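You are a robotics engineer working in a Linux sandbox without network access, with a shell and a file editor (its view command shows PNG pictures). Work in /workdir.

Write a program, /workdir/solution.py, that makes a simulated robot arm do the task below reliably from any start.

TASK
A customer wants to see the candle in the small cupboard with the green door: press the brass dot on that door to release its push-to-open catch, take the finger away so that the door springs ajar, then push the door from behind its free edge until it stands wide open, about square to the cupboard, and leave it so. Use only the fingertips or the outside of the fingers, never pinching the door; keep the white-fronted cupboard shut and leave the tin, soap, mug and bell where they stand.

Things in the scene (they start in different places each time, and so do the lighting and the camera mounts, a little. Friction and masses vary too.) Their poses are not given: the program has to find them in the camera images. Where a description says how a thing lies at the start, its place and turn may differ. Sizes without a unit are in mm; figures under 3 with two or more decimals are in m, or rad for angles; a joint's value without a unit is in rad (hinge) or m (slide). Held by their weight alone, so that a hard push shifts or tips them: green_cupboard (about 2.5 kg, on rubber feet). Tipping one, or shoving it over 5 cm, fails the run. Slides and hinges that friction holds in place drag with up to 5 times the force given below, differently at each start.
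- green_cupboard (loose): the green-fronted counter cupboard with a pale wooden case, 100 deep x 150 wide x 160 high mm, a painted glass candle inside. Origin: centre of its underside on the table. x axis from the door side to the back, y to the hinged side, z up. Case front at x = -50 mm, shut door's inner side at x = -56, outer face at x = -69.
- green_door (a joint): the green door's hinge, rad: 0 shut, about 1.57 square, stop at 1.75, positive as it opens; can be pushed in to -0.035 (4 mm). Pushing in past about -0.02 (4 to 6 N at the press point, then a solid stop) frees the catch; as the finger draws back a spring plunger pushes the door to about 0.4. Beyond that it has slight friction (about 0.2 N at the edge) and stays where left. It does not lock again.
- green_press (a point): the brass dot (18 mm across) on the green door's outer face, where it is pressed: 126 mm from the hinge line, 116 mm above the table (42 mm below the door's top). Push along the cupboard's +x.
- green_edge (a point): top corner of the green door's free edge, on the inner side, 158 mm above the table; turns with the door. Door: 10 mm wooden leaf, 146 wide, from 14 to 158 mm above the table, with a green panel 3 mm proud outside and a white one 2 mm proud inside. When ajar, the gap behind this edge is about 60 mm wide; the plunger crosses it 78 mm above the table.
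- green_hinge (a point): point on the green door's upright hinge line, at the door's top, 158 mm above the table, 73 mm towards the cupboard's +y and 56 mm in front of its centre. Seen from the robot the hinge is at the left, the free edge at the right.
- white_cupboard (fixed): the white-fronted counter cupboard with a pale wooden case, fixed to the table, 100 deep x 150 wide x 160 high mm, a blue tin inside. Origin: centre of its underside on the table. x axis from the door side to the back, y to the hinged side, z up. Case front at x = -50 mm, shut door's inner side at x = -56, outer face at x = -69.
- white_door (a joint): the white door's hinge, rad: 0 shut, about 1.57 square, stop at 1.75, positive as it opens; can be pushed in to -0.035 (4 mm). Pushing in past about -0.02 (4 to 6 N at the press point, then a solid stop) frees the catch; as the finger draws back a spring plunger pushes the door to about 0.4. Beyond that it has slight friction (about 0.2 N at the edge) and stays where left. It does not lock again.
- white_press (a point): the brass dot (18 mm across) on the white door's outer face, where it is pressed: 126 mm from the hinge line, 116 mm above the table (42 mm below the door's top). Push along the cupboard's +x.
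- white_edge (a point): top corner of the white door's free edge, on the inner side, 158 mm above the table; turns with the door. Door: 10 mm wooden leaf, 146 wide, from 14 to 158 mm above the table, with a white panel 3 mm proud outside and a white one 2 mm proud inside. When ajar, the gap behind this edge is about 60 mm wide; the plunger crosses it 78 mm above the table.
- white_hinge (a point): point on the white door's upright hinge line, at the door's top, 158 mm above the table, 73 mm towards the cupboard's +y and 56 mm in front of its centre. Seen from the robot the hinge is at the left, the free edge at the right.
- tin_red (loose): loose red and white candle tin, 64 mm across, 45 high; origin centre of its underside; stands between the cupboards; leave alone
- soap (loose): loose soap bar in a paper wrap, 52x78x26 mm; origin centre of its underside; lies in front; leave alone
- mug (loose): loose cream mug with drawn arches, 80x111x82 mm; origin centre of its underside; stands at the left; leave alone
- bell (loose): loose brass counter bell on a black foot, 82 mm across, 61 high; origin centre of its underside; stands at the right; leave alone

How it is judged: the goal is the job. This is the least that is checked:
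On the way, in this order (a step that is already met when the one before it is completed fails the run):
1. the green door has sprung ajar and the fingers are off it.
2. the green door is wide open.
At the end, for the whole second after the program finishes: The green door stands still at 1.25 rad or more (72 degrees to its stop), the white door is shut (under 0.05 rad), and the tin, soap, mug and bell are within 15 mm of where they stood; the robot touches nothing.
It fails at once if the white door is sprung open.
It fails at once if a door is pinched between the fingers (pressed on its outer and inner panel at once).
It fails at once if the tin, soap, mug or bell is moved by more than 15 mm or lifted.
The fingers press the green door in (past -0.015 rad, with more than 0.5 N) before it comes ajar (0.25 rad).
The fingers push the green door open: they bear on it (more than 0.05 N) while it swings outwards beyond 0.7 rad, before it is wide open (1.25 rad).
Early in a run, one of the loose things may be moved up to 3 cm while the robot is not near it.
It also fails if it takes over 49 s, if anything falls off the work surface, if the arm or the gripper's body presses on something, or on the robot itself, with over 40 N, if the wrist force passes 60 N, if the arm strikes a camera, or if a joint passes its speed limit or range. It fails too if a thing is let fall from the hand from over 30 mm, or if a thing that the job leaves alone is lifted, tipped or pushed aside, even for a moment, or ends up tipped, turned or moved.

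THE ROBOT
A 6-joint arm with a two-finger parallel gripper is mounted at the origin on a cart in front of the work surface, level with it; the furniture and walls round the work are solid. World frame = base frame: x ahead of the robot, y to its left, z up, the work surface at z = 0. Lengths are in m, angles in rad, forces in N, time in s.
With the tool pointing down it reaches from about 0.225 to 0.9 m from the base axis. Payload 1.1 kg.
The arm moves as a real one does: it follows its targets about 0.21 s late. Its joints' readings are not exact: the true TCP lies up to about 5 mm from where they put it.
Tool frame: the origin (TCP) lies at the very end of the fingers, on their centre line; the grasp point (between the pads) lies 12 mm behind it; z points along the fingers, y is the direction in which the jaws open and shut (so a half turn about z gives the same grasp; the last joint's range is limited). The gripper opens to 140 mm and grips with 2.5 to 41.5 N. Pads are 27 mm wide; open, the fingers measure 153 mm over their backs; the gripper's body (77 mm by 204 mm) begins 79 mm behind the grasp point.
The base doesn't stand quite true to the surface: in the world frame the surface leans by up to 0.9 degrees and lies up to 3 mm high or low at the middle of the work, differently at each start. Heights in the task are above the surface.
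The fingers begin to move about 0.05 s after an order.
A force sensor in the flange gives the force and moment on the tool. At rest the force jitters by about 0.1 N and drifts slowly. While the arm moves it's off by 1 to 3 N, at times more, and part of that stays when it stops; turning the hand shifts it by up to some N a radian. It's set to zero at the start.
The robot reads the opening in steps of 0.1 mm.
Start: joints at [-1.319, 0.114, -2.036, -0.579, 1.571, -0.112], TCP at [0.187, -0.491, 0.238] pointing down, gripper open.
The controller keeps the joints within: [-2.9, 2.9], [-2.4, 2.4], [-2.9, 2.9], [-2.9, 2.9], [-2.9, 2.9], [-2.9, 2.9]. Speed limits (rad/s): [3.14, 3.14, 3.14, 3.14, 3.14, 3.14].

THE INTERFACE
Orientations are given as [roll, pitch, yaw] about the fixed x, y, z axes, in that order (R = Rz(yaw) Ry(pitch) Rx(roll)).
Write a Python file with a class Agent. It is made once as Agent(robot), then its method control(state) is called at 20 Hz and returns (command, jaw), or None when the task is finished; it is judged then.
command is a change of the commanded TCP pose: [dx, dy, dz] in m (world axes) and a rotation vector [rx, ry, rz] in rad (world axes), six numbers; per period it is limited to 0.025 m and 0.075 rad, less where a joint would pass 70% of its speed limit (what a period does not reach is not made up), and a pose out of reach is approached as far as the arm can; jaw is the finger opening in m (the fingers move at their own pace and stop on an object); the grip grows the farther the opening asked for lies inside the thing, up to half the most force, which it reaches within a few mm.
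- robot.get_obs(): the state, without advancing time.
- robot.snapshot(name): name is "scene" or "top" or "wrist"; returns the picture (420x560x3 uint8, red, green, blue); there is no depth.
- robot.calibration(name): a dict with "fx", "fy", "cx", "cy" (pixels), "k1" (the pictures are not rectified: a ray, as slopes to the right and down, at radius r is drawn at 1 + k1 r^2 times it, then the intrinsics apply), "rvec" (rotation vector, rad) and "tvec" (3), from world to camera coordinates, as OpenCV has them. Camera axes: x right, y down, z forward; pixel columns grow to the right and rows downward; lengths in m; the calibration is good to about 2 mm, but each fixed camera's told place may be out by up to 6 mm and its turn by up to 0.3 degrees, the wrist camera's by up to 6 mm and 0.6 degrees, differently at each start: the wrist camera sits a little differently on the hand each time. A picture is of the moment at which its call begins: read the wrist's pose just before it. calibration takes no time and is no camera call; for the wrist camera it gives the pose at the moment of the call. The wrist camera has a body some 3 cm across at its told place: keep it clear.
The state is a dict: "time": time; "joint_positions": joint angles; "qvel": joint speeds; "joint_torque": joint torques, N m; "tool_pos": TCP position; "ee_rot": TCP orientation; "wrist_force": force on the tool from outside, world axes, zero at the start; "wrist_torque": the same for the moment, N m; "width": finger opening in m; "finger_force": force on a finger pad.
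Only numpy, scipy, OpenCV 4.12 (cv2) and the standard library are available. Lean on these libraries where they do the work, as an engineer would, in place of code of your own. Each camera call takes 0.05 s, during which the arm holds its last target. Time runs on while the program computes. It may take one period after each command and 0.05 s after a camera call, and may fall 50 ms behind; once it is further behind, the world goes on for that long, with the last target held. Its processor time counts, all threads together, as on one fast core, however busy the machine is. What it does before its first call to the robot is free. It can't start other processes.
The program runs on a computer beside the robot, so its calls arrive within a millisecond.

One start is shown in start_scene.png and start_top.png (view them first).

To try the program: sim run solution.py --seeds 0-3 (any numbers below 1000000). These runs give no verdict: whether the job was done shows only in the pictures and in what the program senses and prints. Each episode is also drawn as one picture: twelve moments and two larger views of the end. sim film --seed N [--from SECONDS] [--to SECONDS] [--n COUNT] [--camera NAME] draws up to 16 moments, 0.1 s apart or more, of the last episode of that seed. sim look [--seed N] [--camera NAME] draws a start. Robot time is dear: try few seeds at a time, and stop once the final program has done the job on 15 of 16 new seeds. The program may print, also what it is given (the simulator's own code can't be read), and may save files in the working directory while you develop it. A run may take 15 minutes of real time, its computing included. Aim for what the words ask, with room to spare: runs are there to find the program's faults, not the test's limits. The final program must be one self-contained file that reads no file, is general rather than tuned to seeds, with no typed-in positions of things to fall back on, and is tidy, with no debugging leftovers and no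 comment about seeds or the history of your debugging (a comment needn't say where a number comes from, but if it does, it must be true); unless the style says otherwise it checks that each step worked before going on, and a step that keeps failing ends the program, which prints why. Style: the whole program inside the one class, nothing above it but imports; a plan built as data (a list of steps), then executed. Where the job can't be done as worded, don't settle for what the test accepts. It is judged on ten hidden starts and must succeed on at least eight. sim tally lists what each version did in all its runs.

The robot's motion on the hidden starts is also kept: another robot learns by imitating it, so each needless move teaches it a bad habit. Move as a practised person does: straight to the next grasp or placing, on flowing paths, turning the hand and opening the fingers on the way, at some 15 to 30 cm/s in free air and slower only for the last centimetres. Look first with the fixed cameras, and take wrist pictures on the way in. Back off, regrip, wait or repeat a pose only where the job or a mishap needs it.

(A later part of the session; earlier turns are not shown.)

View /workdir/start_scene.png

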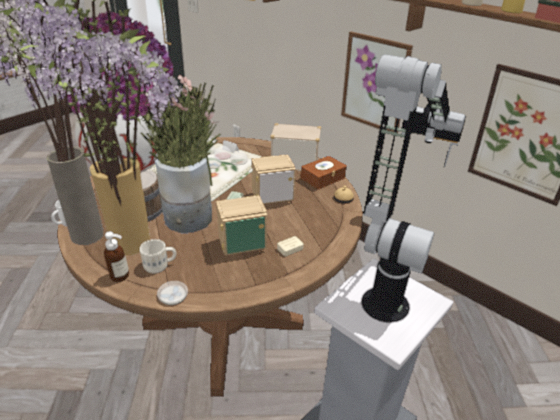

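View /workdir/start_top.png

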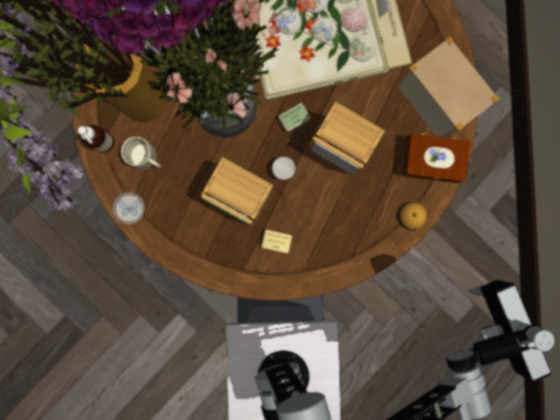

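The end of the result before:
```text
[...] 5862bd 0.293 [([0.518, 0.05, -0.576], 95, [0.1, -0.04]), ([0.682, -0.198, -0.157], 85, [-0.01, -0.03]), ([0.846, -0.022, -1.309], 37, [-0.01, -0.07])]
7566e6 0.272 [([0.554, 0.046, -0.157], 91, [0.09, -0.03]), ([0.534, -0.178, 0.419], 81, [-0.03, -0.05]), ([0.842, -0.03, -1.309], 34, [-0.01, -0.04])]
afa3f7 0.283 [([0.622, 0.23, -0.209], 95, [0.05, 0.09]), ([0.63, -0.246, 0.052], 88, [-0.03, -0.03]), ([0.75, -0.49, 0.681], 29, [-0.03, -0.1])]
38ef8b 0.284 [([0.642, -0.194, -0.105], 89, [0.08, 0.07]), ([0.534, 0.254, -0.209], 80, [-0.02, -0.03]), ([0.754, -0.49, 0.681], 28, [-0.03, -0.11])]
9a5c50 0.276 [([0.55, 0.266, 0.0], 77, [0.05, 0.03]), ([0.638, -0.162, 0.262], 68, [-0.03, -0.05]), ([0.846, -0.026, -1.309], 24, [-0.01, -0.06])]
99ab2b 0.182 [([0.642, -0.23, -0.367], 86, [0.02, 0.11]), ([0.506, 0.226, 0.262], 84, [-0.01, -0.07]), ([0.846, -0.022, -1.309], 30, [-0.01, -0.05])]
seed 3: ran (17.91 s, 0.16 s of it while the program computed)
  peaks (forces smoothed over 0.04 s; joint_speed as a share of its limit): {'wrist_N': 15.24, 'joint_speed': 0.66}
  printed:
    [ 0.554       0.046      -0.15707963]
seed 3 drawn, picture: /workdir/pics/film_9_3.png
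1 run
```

```bash
cd /workdir; cat > show.py <<'E'
import pickle,cv2,numpy as np
np.set_printoptions(precision=4,suppress=True,linewidth=200)
log,pics=pickle.load(open('data/explore.pkl','rb'))
w=[p[3][...,::-1] for p in pics if p[0]=='wrist'];w+=[w[0]*0]*(9-len(w))
cv2.imwrite('m.png',np.vstack([np.hstack(w[i:i+3]) for i in (0,3,6)]))
for l in log[::1]:
    if 6.5<l['time']<14 or int(l['time']*20)%5==0: print(round(l['time'],2),l['cmd'],(l['tool_pos']-l['cmd'])*1000,l['wrist_force'].round(1),l['width'])
print(log[-1])
E
python3 show.py
```

View /workdir/m.png

View /workdir/pics/film_9_3.png

```text
0.0 [ 0.1868 -0.4904  0.238 ] [0. 0. 0.] [0. 0. 0.] 0.13968
0.51 [ 0.1892 -0.4839  0.2379] [-2.3649 -6.4845  0.4033] [-0.4 -0.9  0.3] 0.116064
0.76 [ 0.1984 -0.4594  0.2375] [ -7.2175 -19.4365   0.7848] [-0.8 -0.8 -0.9] 0.06192
1.01 [ 0.2131 -0.42    0.2369] [-11.235  -30.8643   1.2074] [-0.1 -0.6 -1. ] 0.007776
1.26 [ 0.2321 -0.3692  0.2361] [-14.4335 -40.0774   1.5805] [-0.5 -1.3 -0.8] 0.000432
1.51 [ 0.254  -0.3107  0.2352] [-16.5847 -46.4718   1.8575] [-1.1 -1.3 -1.3] 0.000432
1.76 [ 0.2775 -0.2478  0.2342] [-17.6512 -50.0576   2.0097] [-0.4 -0.7  0.4] 0.000432
2.01 [ 0.3013 -0.1843  0.2332] [-17.6844 -50.9148   1.9892] [-1.4  0.7 -1. ] 0.000432
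2.26 [ 0.324  -0.1236  0.2322] [-16.6079 -48.8923   1.8514] [ 0.1  0.1 -1.2] 0.000432
2.51 [ 0.3443 -0.0693  0.2314] [-14.8398 -44.1108   2.1829] [-2.  -0.5 -0.9] 0.000432
2.76 [ 0.3609 -0.025   0.2307] [-12.3242 -36.2447   1.9461] [-1.2  0.3 -0.1] 0.000432
3.01 [0.3725 0.0059 0.2302] [ -8.8796 -25.3272   1.6702] [-2.  -0.3 -1.2] 0.000432
3.26 [0.3776 0.0198 0.23  ] [ -4.979  -11.418    0.6763] [-1.3 -0.2 -1.1] 0.000432
3.51 [0.3778 0.0202 0.23  ] [-1.0249 -1.7238  0.4787] [-1.6 -0.1 -0.8] 0.000432
4.01 [0.384  0.0193 0.2175] [-4.2687  0.4364 12.0865] [-1.8 -0.1 -0.5] 0.000432
4.26 [0.3976 0.0171 0.19  ] [-8.8456  1.9383 23.2646] [-1.4  0.2 -0.6] 0.000432
4.51 [0.4111 0.015  0.1625] [-9.9591  2.1545 21.9595] [-2.   0.6 -1. ] 0.000432
4.76 [0.4173 0.014  0.15  ] [-4.7119  1.2684  9.4332] [-2.   0.6 -1.5] 0.000432
5.01 [0.4173 0.014  0.15  ] [-0.6137  0.399   1.242 ] [-2.   0.  -1.2] 0.000432
5.26 [0.4176 0.0139 0.1497] [-0.1783 -0.0587  1.4504] [-1.6  0.3 -1.1] 0.000432
5.51 [0.4248 0.0128 0.1414] [-5.4178  0.671   7.5026] [-1.8  0.1 -1.2] 0.000432
5.76 [0.4372 0.0108 0.127 ] [-9.2504  1.2584 11.4369] [-1.6  0.2 -0.1] 0.000432
6.01 [0.4483 0.0091 0.1142] [-8.4255  1.1066 10.1918] [-2.5  0.5 -1.1] 0.000432
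6.26 [0.4519 0.0085 0.11  ] [-2.8458  0.2164  3.6508] [-1.7  0.6 -0.5] 0.000432
6.51 [0.4519 0.0085 0.11  ] [-0.2959 -0.1565  1.0619] [-1.8  0.3 -0.2] 0.000432
6.56 [0.4519 0.0085 0.11  ] [-0.1612 -0.1698  0.9862] [-1.9  0.3 -0.3] 0.000432
6.61 [0.4519 0.0085 0.11  ] [-0.0853 -0.1742  0.9213] [-1.8  0.5 -0.3] 0.000432
6.81 [0.4523 0.0085 0.11  ] [-0.3761 -0.1292  0.6828] [-1.9  0.7 -0.1] 0.000432
6.86 [0.4527 0.0084 0.11  ] [-0.7247 -0.0814  0.6659] [-2.1  0.6 -0.4] 0.000432
6.91 [0.4531 0.0083 0.11  ] [-0.9591 -0.0453  0.7288] [-1.9  0.4 -0.2] 0.000432
6.96 [0.4535 0.0083 0.11  ] [-1.0872 -0.0276  0.8205] [-2.2  0.6 -0.4] 0.000432
7.01 [0.4539 0.0082 0.11  ] [-1.1705 -0.0031  0.8466] [-2.   0.2 -0.4] 0.000432
7.06 [0.4542 0.0081 0.11  ] [-1.3301  0.0148  0.5802] [-1.9  0.  -0.3] 0.000432
7.11 [0.4546 0.0081 0.11  ] [-1.4517  0.0284  0.3284] [-2.  -0.1 -0.5] 0.000432
7.16 [0.455 0.008 0.11 ] [-1.5427  0.0306  0.148 ] [-2.  -0.1 -0.6] 0.000432
7.21 [0.4554 0.008  0.11  ] [-1.5863  0.0336  0.0829] [-1.7  0.3 -0.6] 0.000432
7.26 [0.4558 0.0079 0.11  ] [-1.585   0.0338  0.1365] [-1.7 -0.1 -0.9] 0.000432
7.31 [0.4562 0.0078 0.11  ] [-1.568   0.0318  0.2119] [-2.1 -0.2 -1.2] 0.000432
7.36 [0.4566 0.0078 0.11  ] [-1.5629  0.0341  0.292 ] [-2.2 -0.  -1.2] 0.000432
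7.41 [0.457  0.0077 0.11  ] [-1.54    0.0304  0.3654] [-2.1  0.2 -1.2] 0.000432
7.46 [0.4574 0.0076 0.11  ] [-1.534   0.0323  0.4083] [-2.4  0.1 -1.2] 0.000432
7.51 [0.4578 0.0076 0.11  ] [-1.5264  0.0328  0.4404] [-2.  -0.1 -1.4] 0.000432
7.56 [0.4582 0.0075 0.11  ] [-1.524   0.0296  0.4672] [-1.8 -0.1 -1.2] 0.000432
7.61 [0.4586 0.0075 0.11  ] [-1.5215  0.0344  0.4763] [-1.9 -0.1 -1. ] 0.000432
7.66 [0.459  0.0074 0.11  ] [-1.5229  0.0323  0.4906] [-1.9 -0.1 -1. ] 0.000432
7.71 [0.4594 0.0073 0.11  ] [-1.5227  0.0389  0.4961] [-1.9  0.2 -0.7] 0.000432
7.76 [0.4598 0.0073 0.11  ] [-1.5126  0.0341  0.5051] [-2.   0.2 -0.9] 0.000432
7.81 [0.4602 0.0072 0.11  ] [-1.5227  0.0257  0.5061] [-2.1 -0.1 -1. ] 0.000432
7.86 [0.4606 0.0071 0.11  ] [-1.5215  0.0281  0.4965] [-2.   0.1 -1. ] 0.000432
7.91 [0.461  0.0071 0.11  ] [-1.5271  0.0314  0.4983] [-1.9  0.  -1. ] 0.000432
7.96 [0.4614 0.007  0.11  ] [-1.5245  0.0348  0.4959] [-1.9  0.1 -0.9] 0.000432
8.01 [0.4618 0.0069 0.11  ] [-1.5165  0.0327  0.5071] [-1.9  0.1 -1. ] 0.000432
8.06 [0.4622 0.0069 0.11  ] [-1.5189  0.0311  0.4975] [-1.8  0.1 -0.8] 0.000432
8.11 [0.4625 0.0068 0.11  ] [-1.5248  0.0284  0.4951] [-1.9 -0.  -0.6] 0.000432
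8.16 [0.4629 0.0068 0.11  ] [-1.5258  0.0311  0.4975] [-2.1  0.  -1.3] 0.000432
8.21 [0.4633 0.0067 0.11  ] [-1.5227  0.0287  0.5003] [-2.3 -0.3 -1.5] 0.000432
8.26 [0.4637 0.0066 0.11  ] [-1.5233  0.0307  0.4987] [-2.4  0.2 -1.1] 0.000432
8.31 [0.4641 0.0066 0.11  ] [-1.5242  0.0322  0.4971] [-2.1 -0.  -1. ] 0.000432
8.36 [0.4645 0.0065 0.11  ] [-1.5263  0.0314  0.4971] [-1.9 -0.1 -1. ] 0.000432
8.41 [0.4649 0.0064 0.11  ] [-1.5297  0.0319  0.4999] [-1.7 -0.4 -1.1] 0.000432
8.46 [0.4653 0.0064 0.11  ] [-1.5205  0.0349  0.5025] [-2.2 -0.  -1. ] 0.000432
8.51 [0.4657 0.0063 0.11  ] [-1.5265  0.0347  0.4981] [-2.1 -0.1 -1.4] 0.000432
8.56 [0.4661 0.0063 0.11  ] [-1.5268  0.0304  0.4929] [-1.8  0.2 -1.6] 0.000432
8.61 [0.4665 0.0062 0.11  ] [-1.5215  0.0364  0.4986] [-1.8  0.2 -1.6] 0.000432
8.66 [0.4669 0.0061 0.11  ] [-1.5249  0.0337  0.4975] [-1.9  0.6 -1.3] 0.000432
8.71 [0.4673 0.0061 0.11  ] [-1.5278  0.0358  0.4976] [-1.9  0.4 -1.3] 0.000432
8.76 [0.4677 0.006  0.11  ] [-1.528   0.0342  0.4914] [-2.1  0.7 -1.2] 0.000432
8.81 [0.4681 0.0059 0.11  ] [-1.5278  0.0322  0.4917] [-2.   0.3 -1.2] 0.000432
8.86 [0.4685 0.0059 0.11  ] [-1.5287  0.0282  0.495 ] [-2.   0.4 -1.4] 0.000432
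8.91 [0.4689 0.0058 0.11  ] [-1.5261  0.0298  0.4949] [-2.3  0.4 -1.2] 0.000432
8.96 [0.4693 0.0058 0.11  ] [-1.5255  0.0291  0.4982] [-1.8  0.5 -1.2] 0.000432
9.01 [0.4697 0.0057 0.11  ] [-1.5249  0.0193  0.4941] [-1.7  0.4 -1.2] 0.000432
9.06 [0.4701 0.0056 0.11  ] [-1.5251  0.035   0.5003] [-2.   0.7 -1.2] 0.000432
9.11 [0.4704 0.0056 0.11  ] [-1.5223  0.0292  0.4964] [-1.9  0.7 -1.3] 0.000432
9.16 [0.4708 0.0055 0.11  ] [-1.5252  0.034   0.496 ] [-2.   0.3 -1.1] 0.000432
9.21 [0.4712 0.0054 0.11  ] [-1.5196  0.033   0.5019] [-2.3  0.2 -0.8] 0.000432
9.26 [0.4716 0.0054 0.11  ] [-1.5238  0.0306  0.4976] [-2.4  0.3 -0.8] 0.000432
9.31 [0.472  0.0053 0.11  ] [-1.5315  0.0349  0.4919] [-2.5  0.3 -0.9] 0.000432
9.36 [0.4724 0.0053 0.11  ] [-1.528   0.0316  0.4977] [-2.5  0.3 -1. ] 0.000432
9.41 [0.4728 0.0052 0.11  ] [-1.5245  0.032   0.4976] [-2.3  0.3 -1.3] 0.000432
9.46 [0.4732 0.0051 0.11  ] [-1.5249  0.0374  0.4986] [-2.5  0.2 -1. ] 0.000432
9.51 [0.4736 0.0051 0.11  ] [-1.5317  0.0307  0.4946] [-1.9  0.2 -0.9] 0.000432
9.56 [0.474 0.005 0.11 ] [-1.5342  0.0332  0.4967] [-2.  -0.2 -0.6] 0.000432
9.61 [0.4744 0.0049 0.11  ] [-1.5309  0.0329  0.4957] [-2.3  0.1 -0.9] 0.000432
9.66 [0.4748 0.0049 0.11  ] [-1.5253  0.0258  0.4986] [-2.   0.3 -0.9] 0.000432
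9.71 [0.4752 0.0048 0.11  ] [-1.5238  0.0374  0.4958] [-2.2  0.1 -0.7] 0.000432
9.76 [0.4756 0.0048 0.11  ] [-1.524   0.03    0.4987] [-1.9  0.2 -0.6] 0.000432
9.81 [0.476  0.0047 0.11  ] [-1.5279  0.035   0.4908] [-2.   0.2 -1. ] 0.000432
9.86 [0.4764 0.0046 0.11  ] [-1.5213  0.0267  0.4991] [-2.3  0.2 -1. ] 0.000432
9.91 [0.4768 0.0046 0.11  ] [-1.5171  0.0289  0.502 ] [-2.   0.1 -0.6] 0.000432
9.96 [0.4772 0.0045 0.11  ] [-1.524   0.0326  0.4989] [-2.2  0.2 -0.8] 0.000432
10.01 [0.4776 0.0044 0.11  ] [-1.5213  0.0315  0.5038] [-2.   0.2 -0.7] 0.000432
10.06 [0.478  0.0044 0.11  ] [-1.526   0.03    0.5007] [-2.1  0.6 -0.8] 0.000432
10.11 [0.4783 0.0043 0.11  ] [-1.528   0.0309  0.4909] [-2.   0.6 -1.1] 0.000432
10.16 [0.4787 0.0043 0.11  ] [-1.5294  0.0286  0.4981] [-1.8  0.3 -0.8] 0.000432
10.21 [0.4791 0.0042 0.11  ] [-1.5253  0.035   0.4946] [-2.   0.2 -0.9] 0.000432
10.26 [0.4795 0.0041 0.11  ] [-1.5281  0.0252  0.4956] [-2.  -0.4 -0.8] 0.000432
10.31 [0.4799 0.0041 0.11  ] [-1.5302  0.036   0.4955] [-2.3 -0.2 -1. ] 0.000432
10.36 [0.4803 0.004  0.11  ] [-1.5234  0.028   0.4981] [-2.2 -0.3 -1.1] 0.000432
10.41 [0.4807 0.0039 0.11  ] [-1.5274  0.0393  0.4918] [-2.2  0.2 -1.5] 0.000432
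10.46 [0.4811 0.0039 0.11  ] [-1.5214  0.0336  0.498 ] [-2.9  0.1 -1. ] 0.000432
10.51 [0.4815 0.0038 0.11  ] [-1.5237  0.0375  0.498 ] [-2.6  0.2 -0.8] 0.000432
10.56 [0.4819 0.0038 0.11  ] [-1.5293  0.0395  0.4895] [-2.3  0.6 -1.1] 0.000432
10.61 [0.4823 0.0037 0.11  ] [-1.5217  0.0261  0.4958] [-2.1  0.3 -1.2] 0.000432
10.66 [0.4827 0.0036 0.11  ] [-1.5272  0.0333  0.492 ] [-2.2  0.3 -1.2] 0.000432
10.71 [0.4831 0.0036 0.11  ] [-1.5198  0.0319  0.4948] [-2.   0.1 -1.2] 0.000432
10.76 [0.4835 0.0035 0.11  ] [-1.5222  0.0335  0.5015] [-2.   0.2 -1.5] 0.000432
10.81 [0.4839 0.0034 0.11  ] [-1.5241  0.03    0.4934] [-2.1  0.2 -1.1] 0.000432
10.86 [0.4843 0.0034 0.11  ] [-1.531   0.0398  0.4889] [-1.9  0.4 -1. ] 0.000432
10.91 [0.4847 0.0033 0.11  ] [-1.5212  0.0381  0.503 ] [-2.   0.2 -0.7] 0.000432
10.96 [0.4851 0.0033 0.11  ] [-1.5238  0.0366  0.4935] [-2.3  0.4 -0.9] 0.000432
11.01 [0.4855 0.0032 0.11  ] [-1.5183  0.0309  0.5065] [-1.7  0.4 -1.1] 0.000432
11.06 [0.4859 0.0031 0.11  ] [-1.5226  0.0386  0.4994] [-2.3  0.3 -0.7] 0.000432
11.11 [0.4863 0.0031 0.11  ] [-1.527  0.037  0.494] [-2.   0.1 -1. ] 0.000432
11.16 [0.4866 0.003  0.11  ] [-1.525   0.0334  0.4953] [-1.9  0.2 -1.2] 0.000432
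11.21 [0.487  0.0029 0.11  ] [-1.5275  0.0287  0.4912] [-1.7  0.2 -0.9] 0.000432
11.26 [0.4874 0.0029 0.11  ] [-1.5262  0.0299  0.4979] [-2.1  0.1 -1.2] 0.000432
11.31 [0.4878 0.0028 0.11  ] [-1.5252  0.0342  0.4954] [-1.9  0.1 -1.5] 0.000432
11.36 [0.4882 0.0028 0.11  ] [-1.5239  0.0345  0.496 ] [-2.2  0.3 -1.2] 0.000432
11.41 [0.4886 0.0027 0.11  ] [-1.5244  0.0347  0.4967] [-2.1  0.3 -1.2] 0.000432
11.46 [0.489  0.0026 0.11  ] [-1.5268  0.0254  0.4955] [-2.3  0.1 -1.5] 0.000432
11.51 [0.4894 0.0026 0.11  ] [-1.5268  0.04    0.4982] [-2.3  0.4 -1.5] 0.000432
11.56 [0.4898 0.0025 0.11  ] [-1.5192  0.0325  0.5009] [-2.2  0.2 -1.5] 0.000432
11.61 [0.4902 0.0024 0.11  ] [-1.5224  0.0311  0.5011] [-2.2  0.4 -1.3] 0.000432
11.66 [0.4906 0.0024 0.11  ] [-1.5245  0.0381  0.4985] [-2.2  0.3 -1.1] 0.000432
11.71 [0.491  0.0023 0.11  ] [-1.6496  0.0547  0.4297] [-4.   0.7 -0.4] 0.000432
11.76 [0.4914 0.0023 0.11  ] [-1.8911  0.0945  0.3807] [-5.3  0.5  0. ] 0.000432
11.81 [0.4918 0.0022 0.11  ] [-2.1251  0.1245  0.3587] [-7.1  0.7  0.7] 0.000432
11.86 [0.4922 0.0021 0.11  ] [-2.3302  0.1338  0.3374] [-7.7  0.6  1.3] 0.000432
11.91 [0.4926 0.0021 0.11  ] [-2.3701  0.125   0.3376] [-7.4  0.5  1.3] 0.000432
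11.96 [0.493 0.002 0.11 ] [-2.3573  0.0974  0.3445] [-7.4  0.8  1.4] 0.000432
12.01 [0.4934 0.0019 0.11  ] [-2.3621  0.0625  0.34  ] [-7.6  0.3  1.5] 0.000432
12.06 [0.4938 0.0019 0.11  ] [-2.3519  0.0343  0.3592] [-7.8  0.2  1.8] 0.000432
12.11 [0.4942 0.0018 0.11  ] [-2.3032 -0.0081  0.367 ] [-6.3  0.1  1. ] 0.000432
12.16 [0.4945 0.0018 0.11  ] [-2.1667 -0.045   0.3857] [-6.5 -0.   0.7] 0.000432
12.21 [0.4949 0.0017 0.11  ] [-2.0478 -0.1018  0.3904] [-6.9  0.1  1.3] 0.000432
12.26 [0.4953 0.0016 0.11  ] [-1.958  -0.1542  0.3848] [-6.6 -0.3  1.5] 0.000432
12.31 [0.4957 0.0016 0.11  ] [-1.8818 -0.1708  0.3947] [-7.  -0.4  1.3] 0.000432
12.36 [0.4961 0.0015 0.11  ] [-2.0405 -0.1644  0.358 ] [-9.5 -0.2  2.7] 0.000432
12.41 [0.4965 0.0014 0.11  ] [-2.3393 -0.1272  0.328 ] [-10.9  -0.4   3.6] 0.000432
12.46 [0.4965 0.0014 0.11  ] [-2.2198 -0.1651  0.3129] [-12.5  -0.3   4.3] 0.000432
12.51 [0.4965 0.0014 0.11  ] [-2.1191 -0.1772  0.3046] [-14.1   0.2   5. ] 0.000432
12.56 [0.4965 0.0014 0.11  ] [-2.055  -0.1919  0.2913] [-14.6   0.1   5.6] 0.000432
12.61 [0.4965 0.0014 0.11  ] [-2.0167 -0.1984  0.2937] [-15.    0.3   5.6] 0.000432
12.66 [0.4965 0.0014 0.11  ] [-1.987  -0.2095  0.2874] [-15.3   0.2   5.8] 0.000432
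12.71 [0.4965 0.0014 0.11  ] [-1.9739 -0.2211  0.2835] [-15.7   0.1   6. ] 0.000432
12.76 [0.4965 0.0014 0.11  ] [-1.817  -0.2627  0.2865] [-14.2  -0.2   5.2] 0.000432
12.81 [0.4965 0.0014 0.11  ] [-1.6511 -0.3204  0.3113] [-14.   -0.1   5.3] 0.000432
12.91 [0.4958 0.0016 0.1101] [-0.8489 -0.4679  0.2081] [-14.    0.1   5.1] 0.000432
12.96 [0.4938 0.0019 0.1104] [ 1.1995 -0.7907 -0.1104] [-14.1  -0.    5.1] 0.000432
13.01 [0.4905 0.0024 0.1109] [ 4.4351 -1.3056 -0.6006] [-13.7  -0.1   5.1] 0.000432
13.06 [0.4862 0.0031 0.1116] [ 8.4225 -1.9235 -1.1904] [-9.2 -0.1  2.3] 0.000432
13.11 [0.4811 0.0039 0.1123] [12.7776 -2.5885 -1.7792] [-4.4 -0.3 -1.1] 0.000432
13.16 [0.4751 0.0048 0.1132] [16.7197 -3.1582 -2.4468] [-3.2  0.8 -2.9] 0.000432
13.21 [0.4686 0.0059 0.1142] [19.8851 -3.6574 -3.0283] [-3.   1.7 -2.6] 0.000432
13.26 [0.4617 0.007  0.1153] [22.5888 -4.0673 -3.2507] [-3.3  0.2 -3.1] 0.000432
13.31 [0.4544 0.0081 0.1164] [24.8197 -4.4463 -3.369 ] [-2.5  0.8 -1.5] 0.000432
13.36 [0.447  0.0093 0.1175] [26.5709 -4.738  -3.4046] [-1.3  0.5 -1. ] 0.000432
13.41 [0.4396 0.0105 0.1186] [27.8379 -4.925  -3.4443] [-1.6  0.1 -0.9] 0.000432
13.46 [0.4324 0.0116 0.1197] [28.6185 -5.0912 -3.3902] [-0.9  0.2 -0.9] 0.000432
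13.51 [0.4254 0.0127 0.1208] [28.9042 -5.1696 -3.0144] [-0.6  0.8 -1.3] 0.000432
13.56 [0.4189 0.0137 0.1218] [28.5606 -5.0981 -2.6524] [-1.8 -0.2 -2.2] 0.000432
13.61 [0.413  0.0147 0.1227] [27.5102 -4.9182 -2.4301] [-1.6 -0.2 -2.3] 0.000432
13.66 [0.4078 0.0155 0.1234] [25.8319 -4.6465 -2.2183] [-1.3  0.2 -0.5] 0.000432
13.71 [0.4036 0.0162 0.1241] [23.5645 -4.2739 -1.9381] [-1.9 -0.1 -1.6] 0.000432
13.76 [0.4003 0.0167 0.1246] [20.6851 -3.808  -1.5876] [-2.5 -0.5 -0.3] 0.000432
13.81 [0.3983 0.017  0.1249] [17.2089 -3.2537 -1.1485] [-2.  -0.4 -0.6] 0.000432
13.86 [0.3976 0.0171 0.125 ] [13.1534 -2.6098 -0.6099] [-1.9 -0.4 -1.5] 0.000432
13.91 [0.3976 0.0171 0.125 ] [ 9.2512 -1.995  -0.1078] [-1.7  0.1 -1.2] 0.000432
13.96 [0.3976 0.0171 0.125 ] [ 6.2876 -1.5119  0.1775] [-1.9  0.1 -0.5] 0.000432
14.01 [0.3976 0.0171 0.125 ] [ 4.2252 -1.1368  0.3201] [-1.7  0.2 -0.8] 0.000432
14.26 [0.3976 0.0171 0.125 ] [ 0.8417 -0.4023  0.7154] [-1.6  0.4 -1.2] 0.000432
14.51 [0.3976 0.0171 0.1278] [ 0.2632 -0.2606 -2.1383] [-1.4  0.3 -1.2] 0.000432
14.76 [0.3976 0.0171 0.1514] [ -1.4235   0.4476 -21.6328] [-2.   0.7 -1.7] 0.000432
15.01 [0.3976 0.0171 0.1798] [  1.0941   0.4994 -26.375 ] [-2.3 -0.6 -1.6] 0.000432
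15.51 [0.4136 0.0146 0.19  ] [-13.763    2.8065  -4.363 ] [-1.7  0.4 -1.3] 0.000432
15.76 [0.4448 0.0096 0.19  ] [-24.5686   4.6145  -3.6507] [-1.8  0.  -1.3] 0.000432
16.01 [0.4659 0.0063 0.19  ] [-16.5279   3.3636  -3.2937] [-1.8 -0.3 -1.2] 0.000432
16.26 [0.4667 0.0062 0.19  ] [-2.7216  1.0828 -3.1708] [-2.   0.4  0.2] 0.000432
{'time': 16.4583, 'joint_positions': array([-0.1118,  0.0701, -2.2658, -0.7808,  1.5696,  0.0446]), 'qvel': array([-0.0068,  0.0097,  0.0291,  0.0325,  0.0026, -0.0008]), 'joint_torque': array([-1.3971, -9.1888,  9.7273, -1.6406,  0.1324, -0.1485]), 'tool_pos': array([0.4659, 0.0065, 0.1873]), 'ee_rot': array([ 3.1411, -0.0158, -0.1564]), 'wrist_force': array([-2.3548,  0.0212, -0.3444]), 'wrist_torque': array([ 0.0184,  0.0268, -0.0128]), 'finger_force': 0.0, 'width': 0.000432, 'cmd': array([0.4667, 0.0062, 0.19  ])}
```

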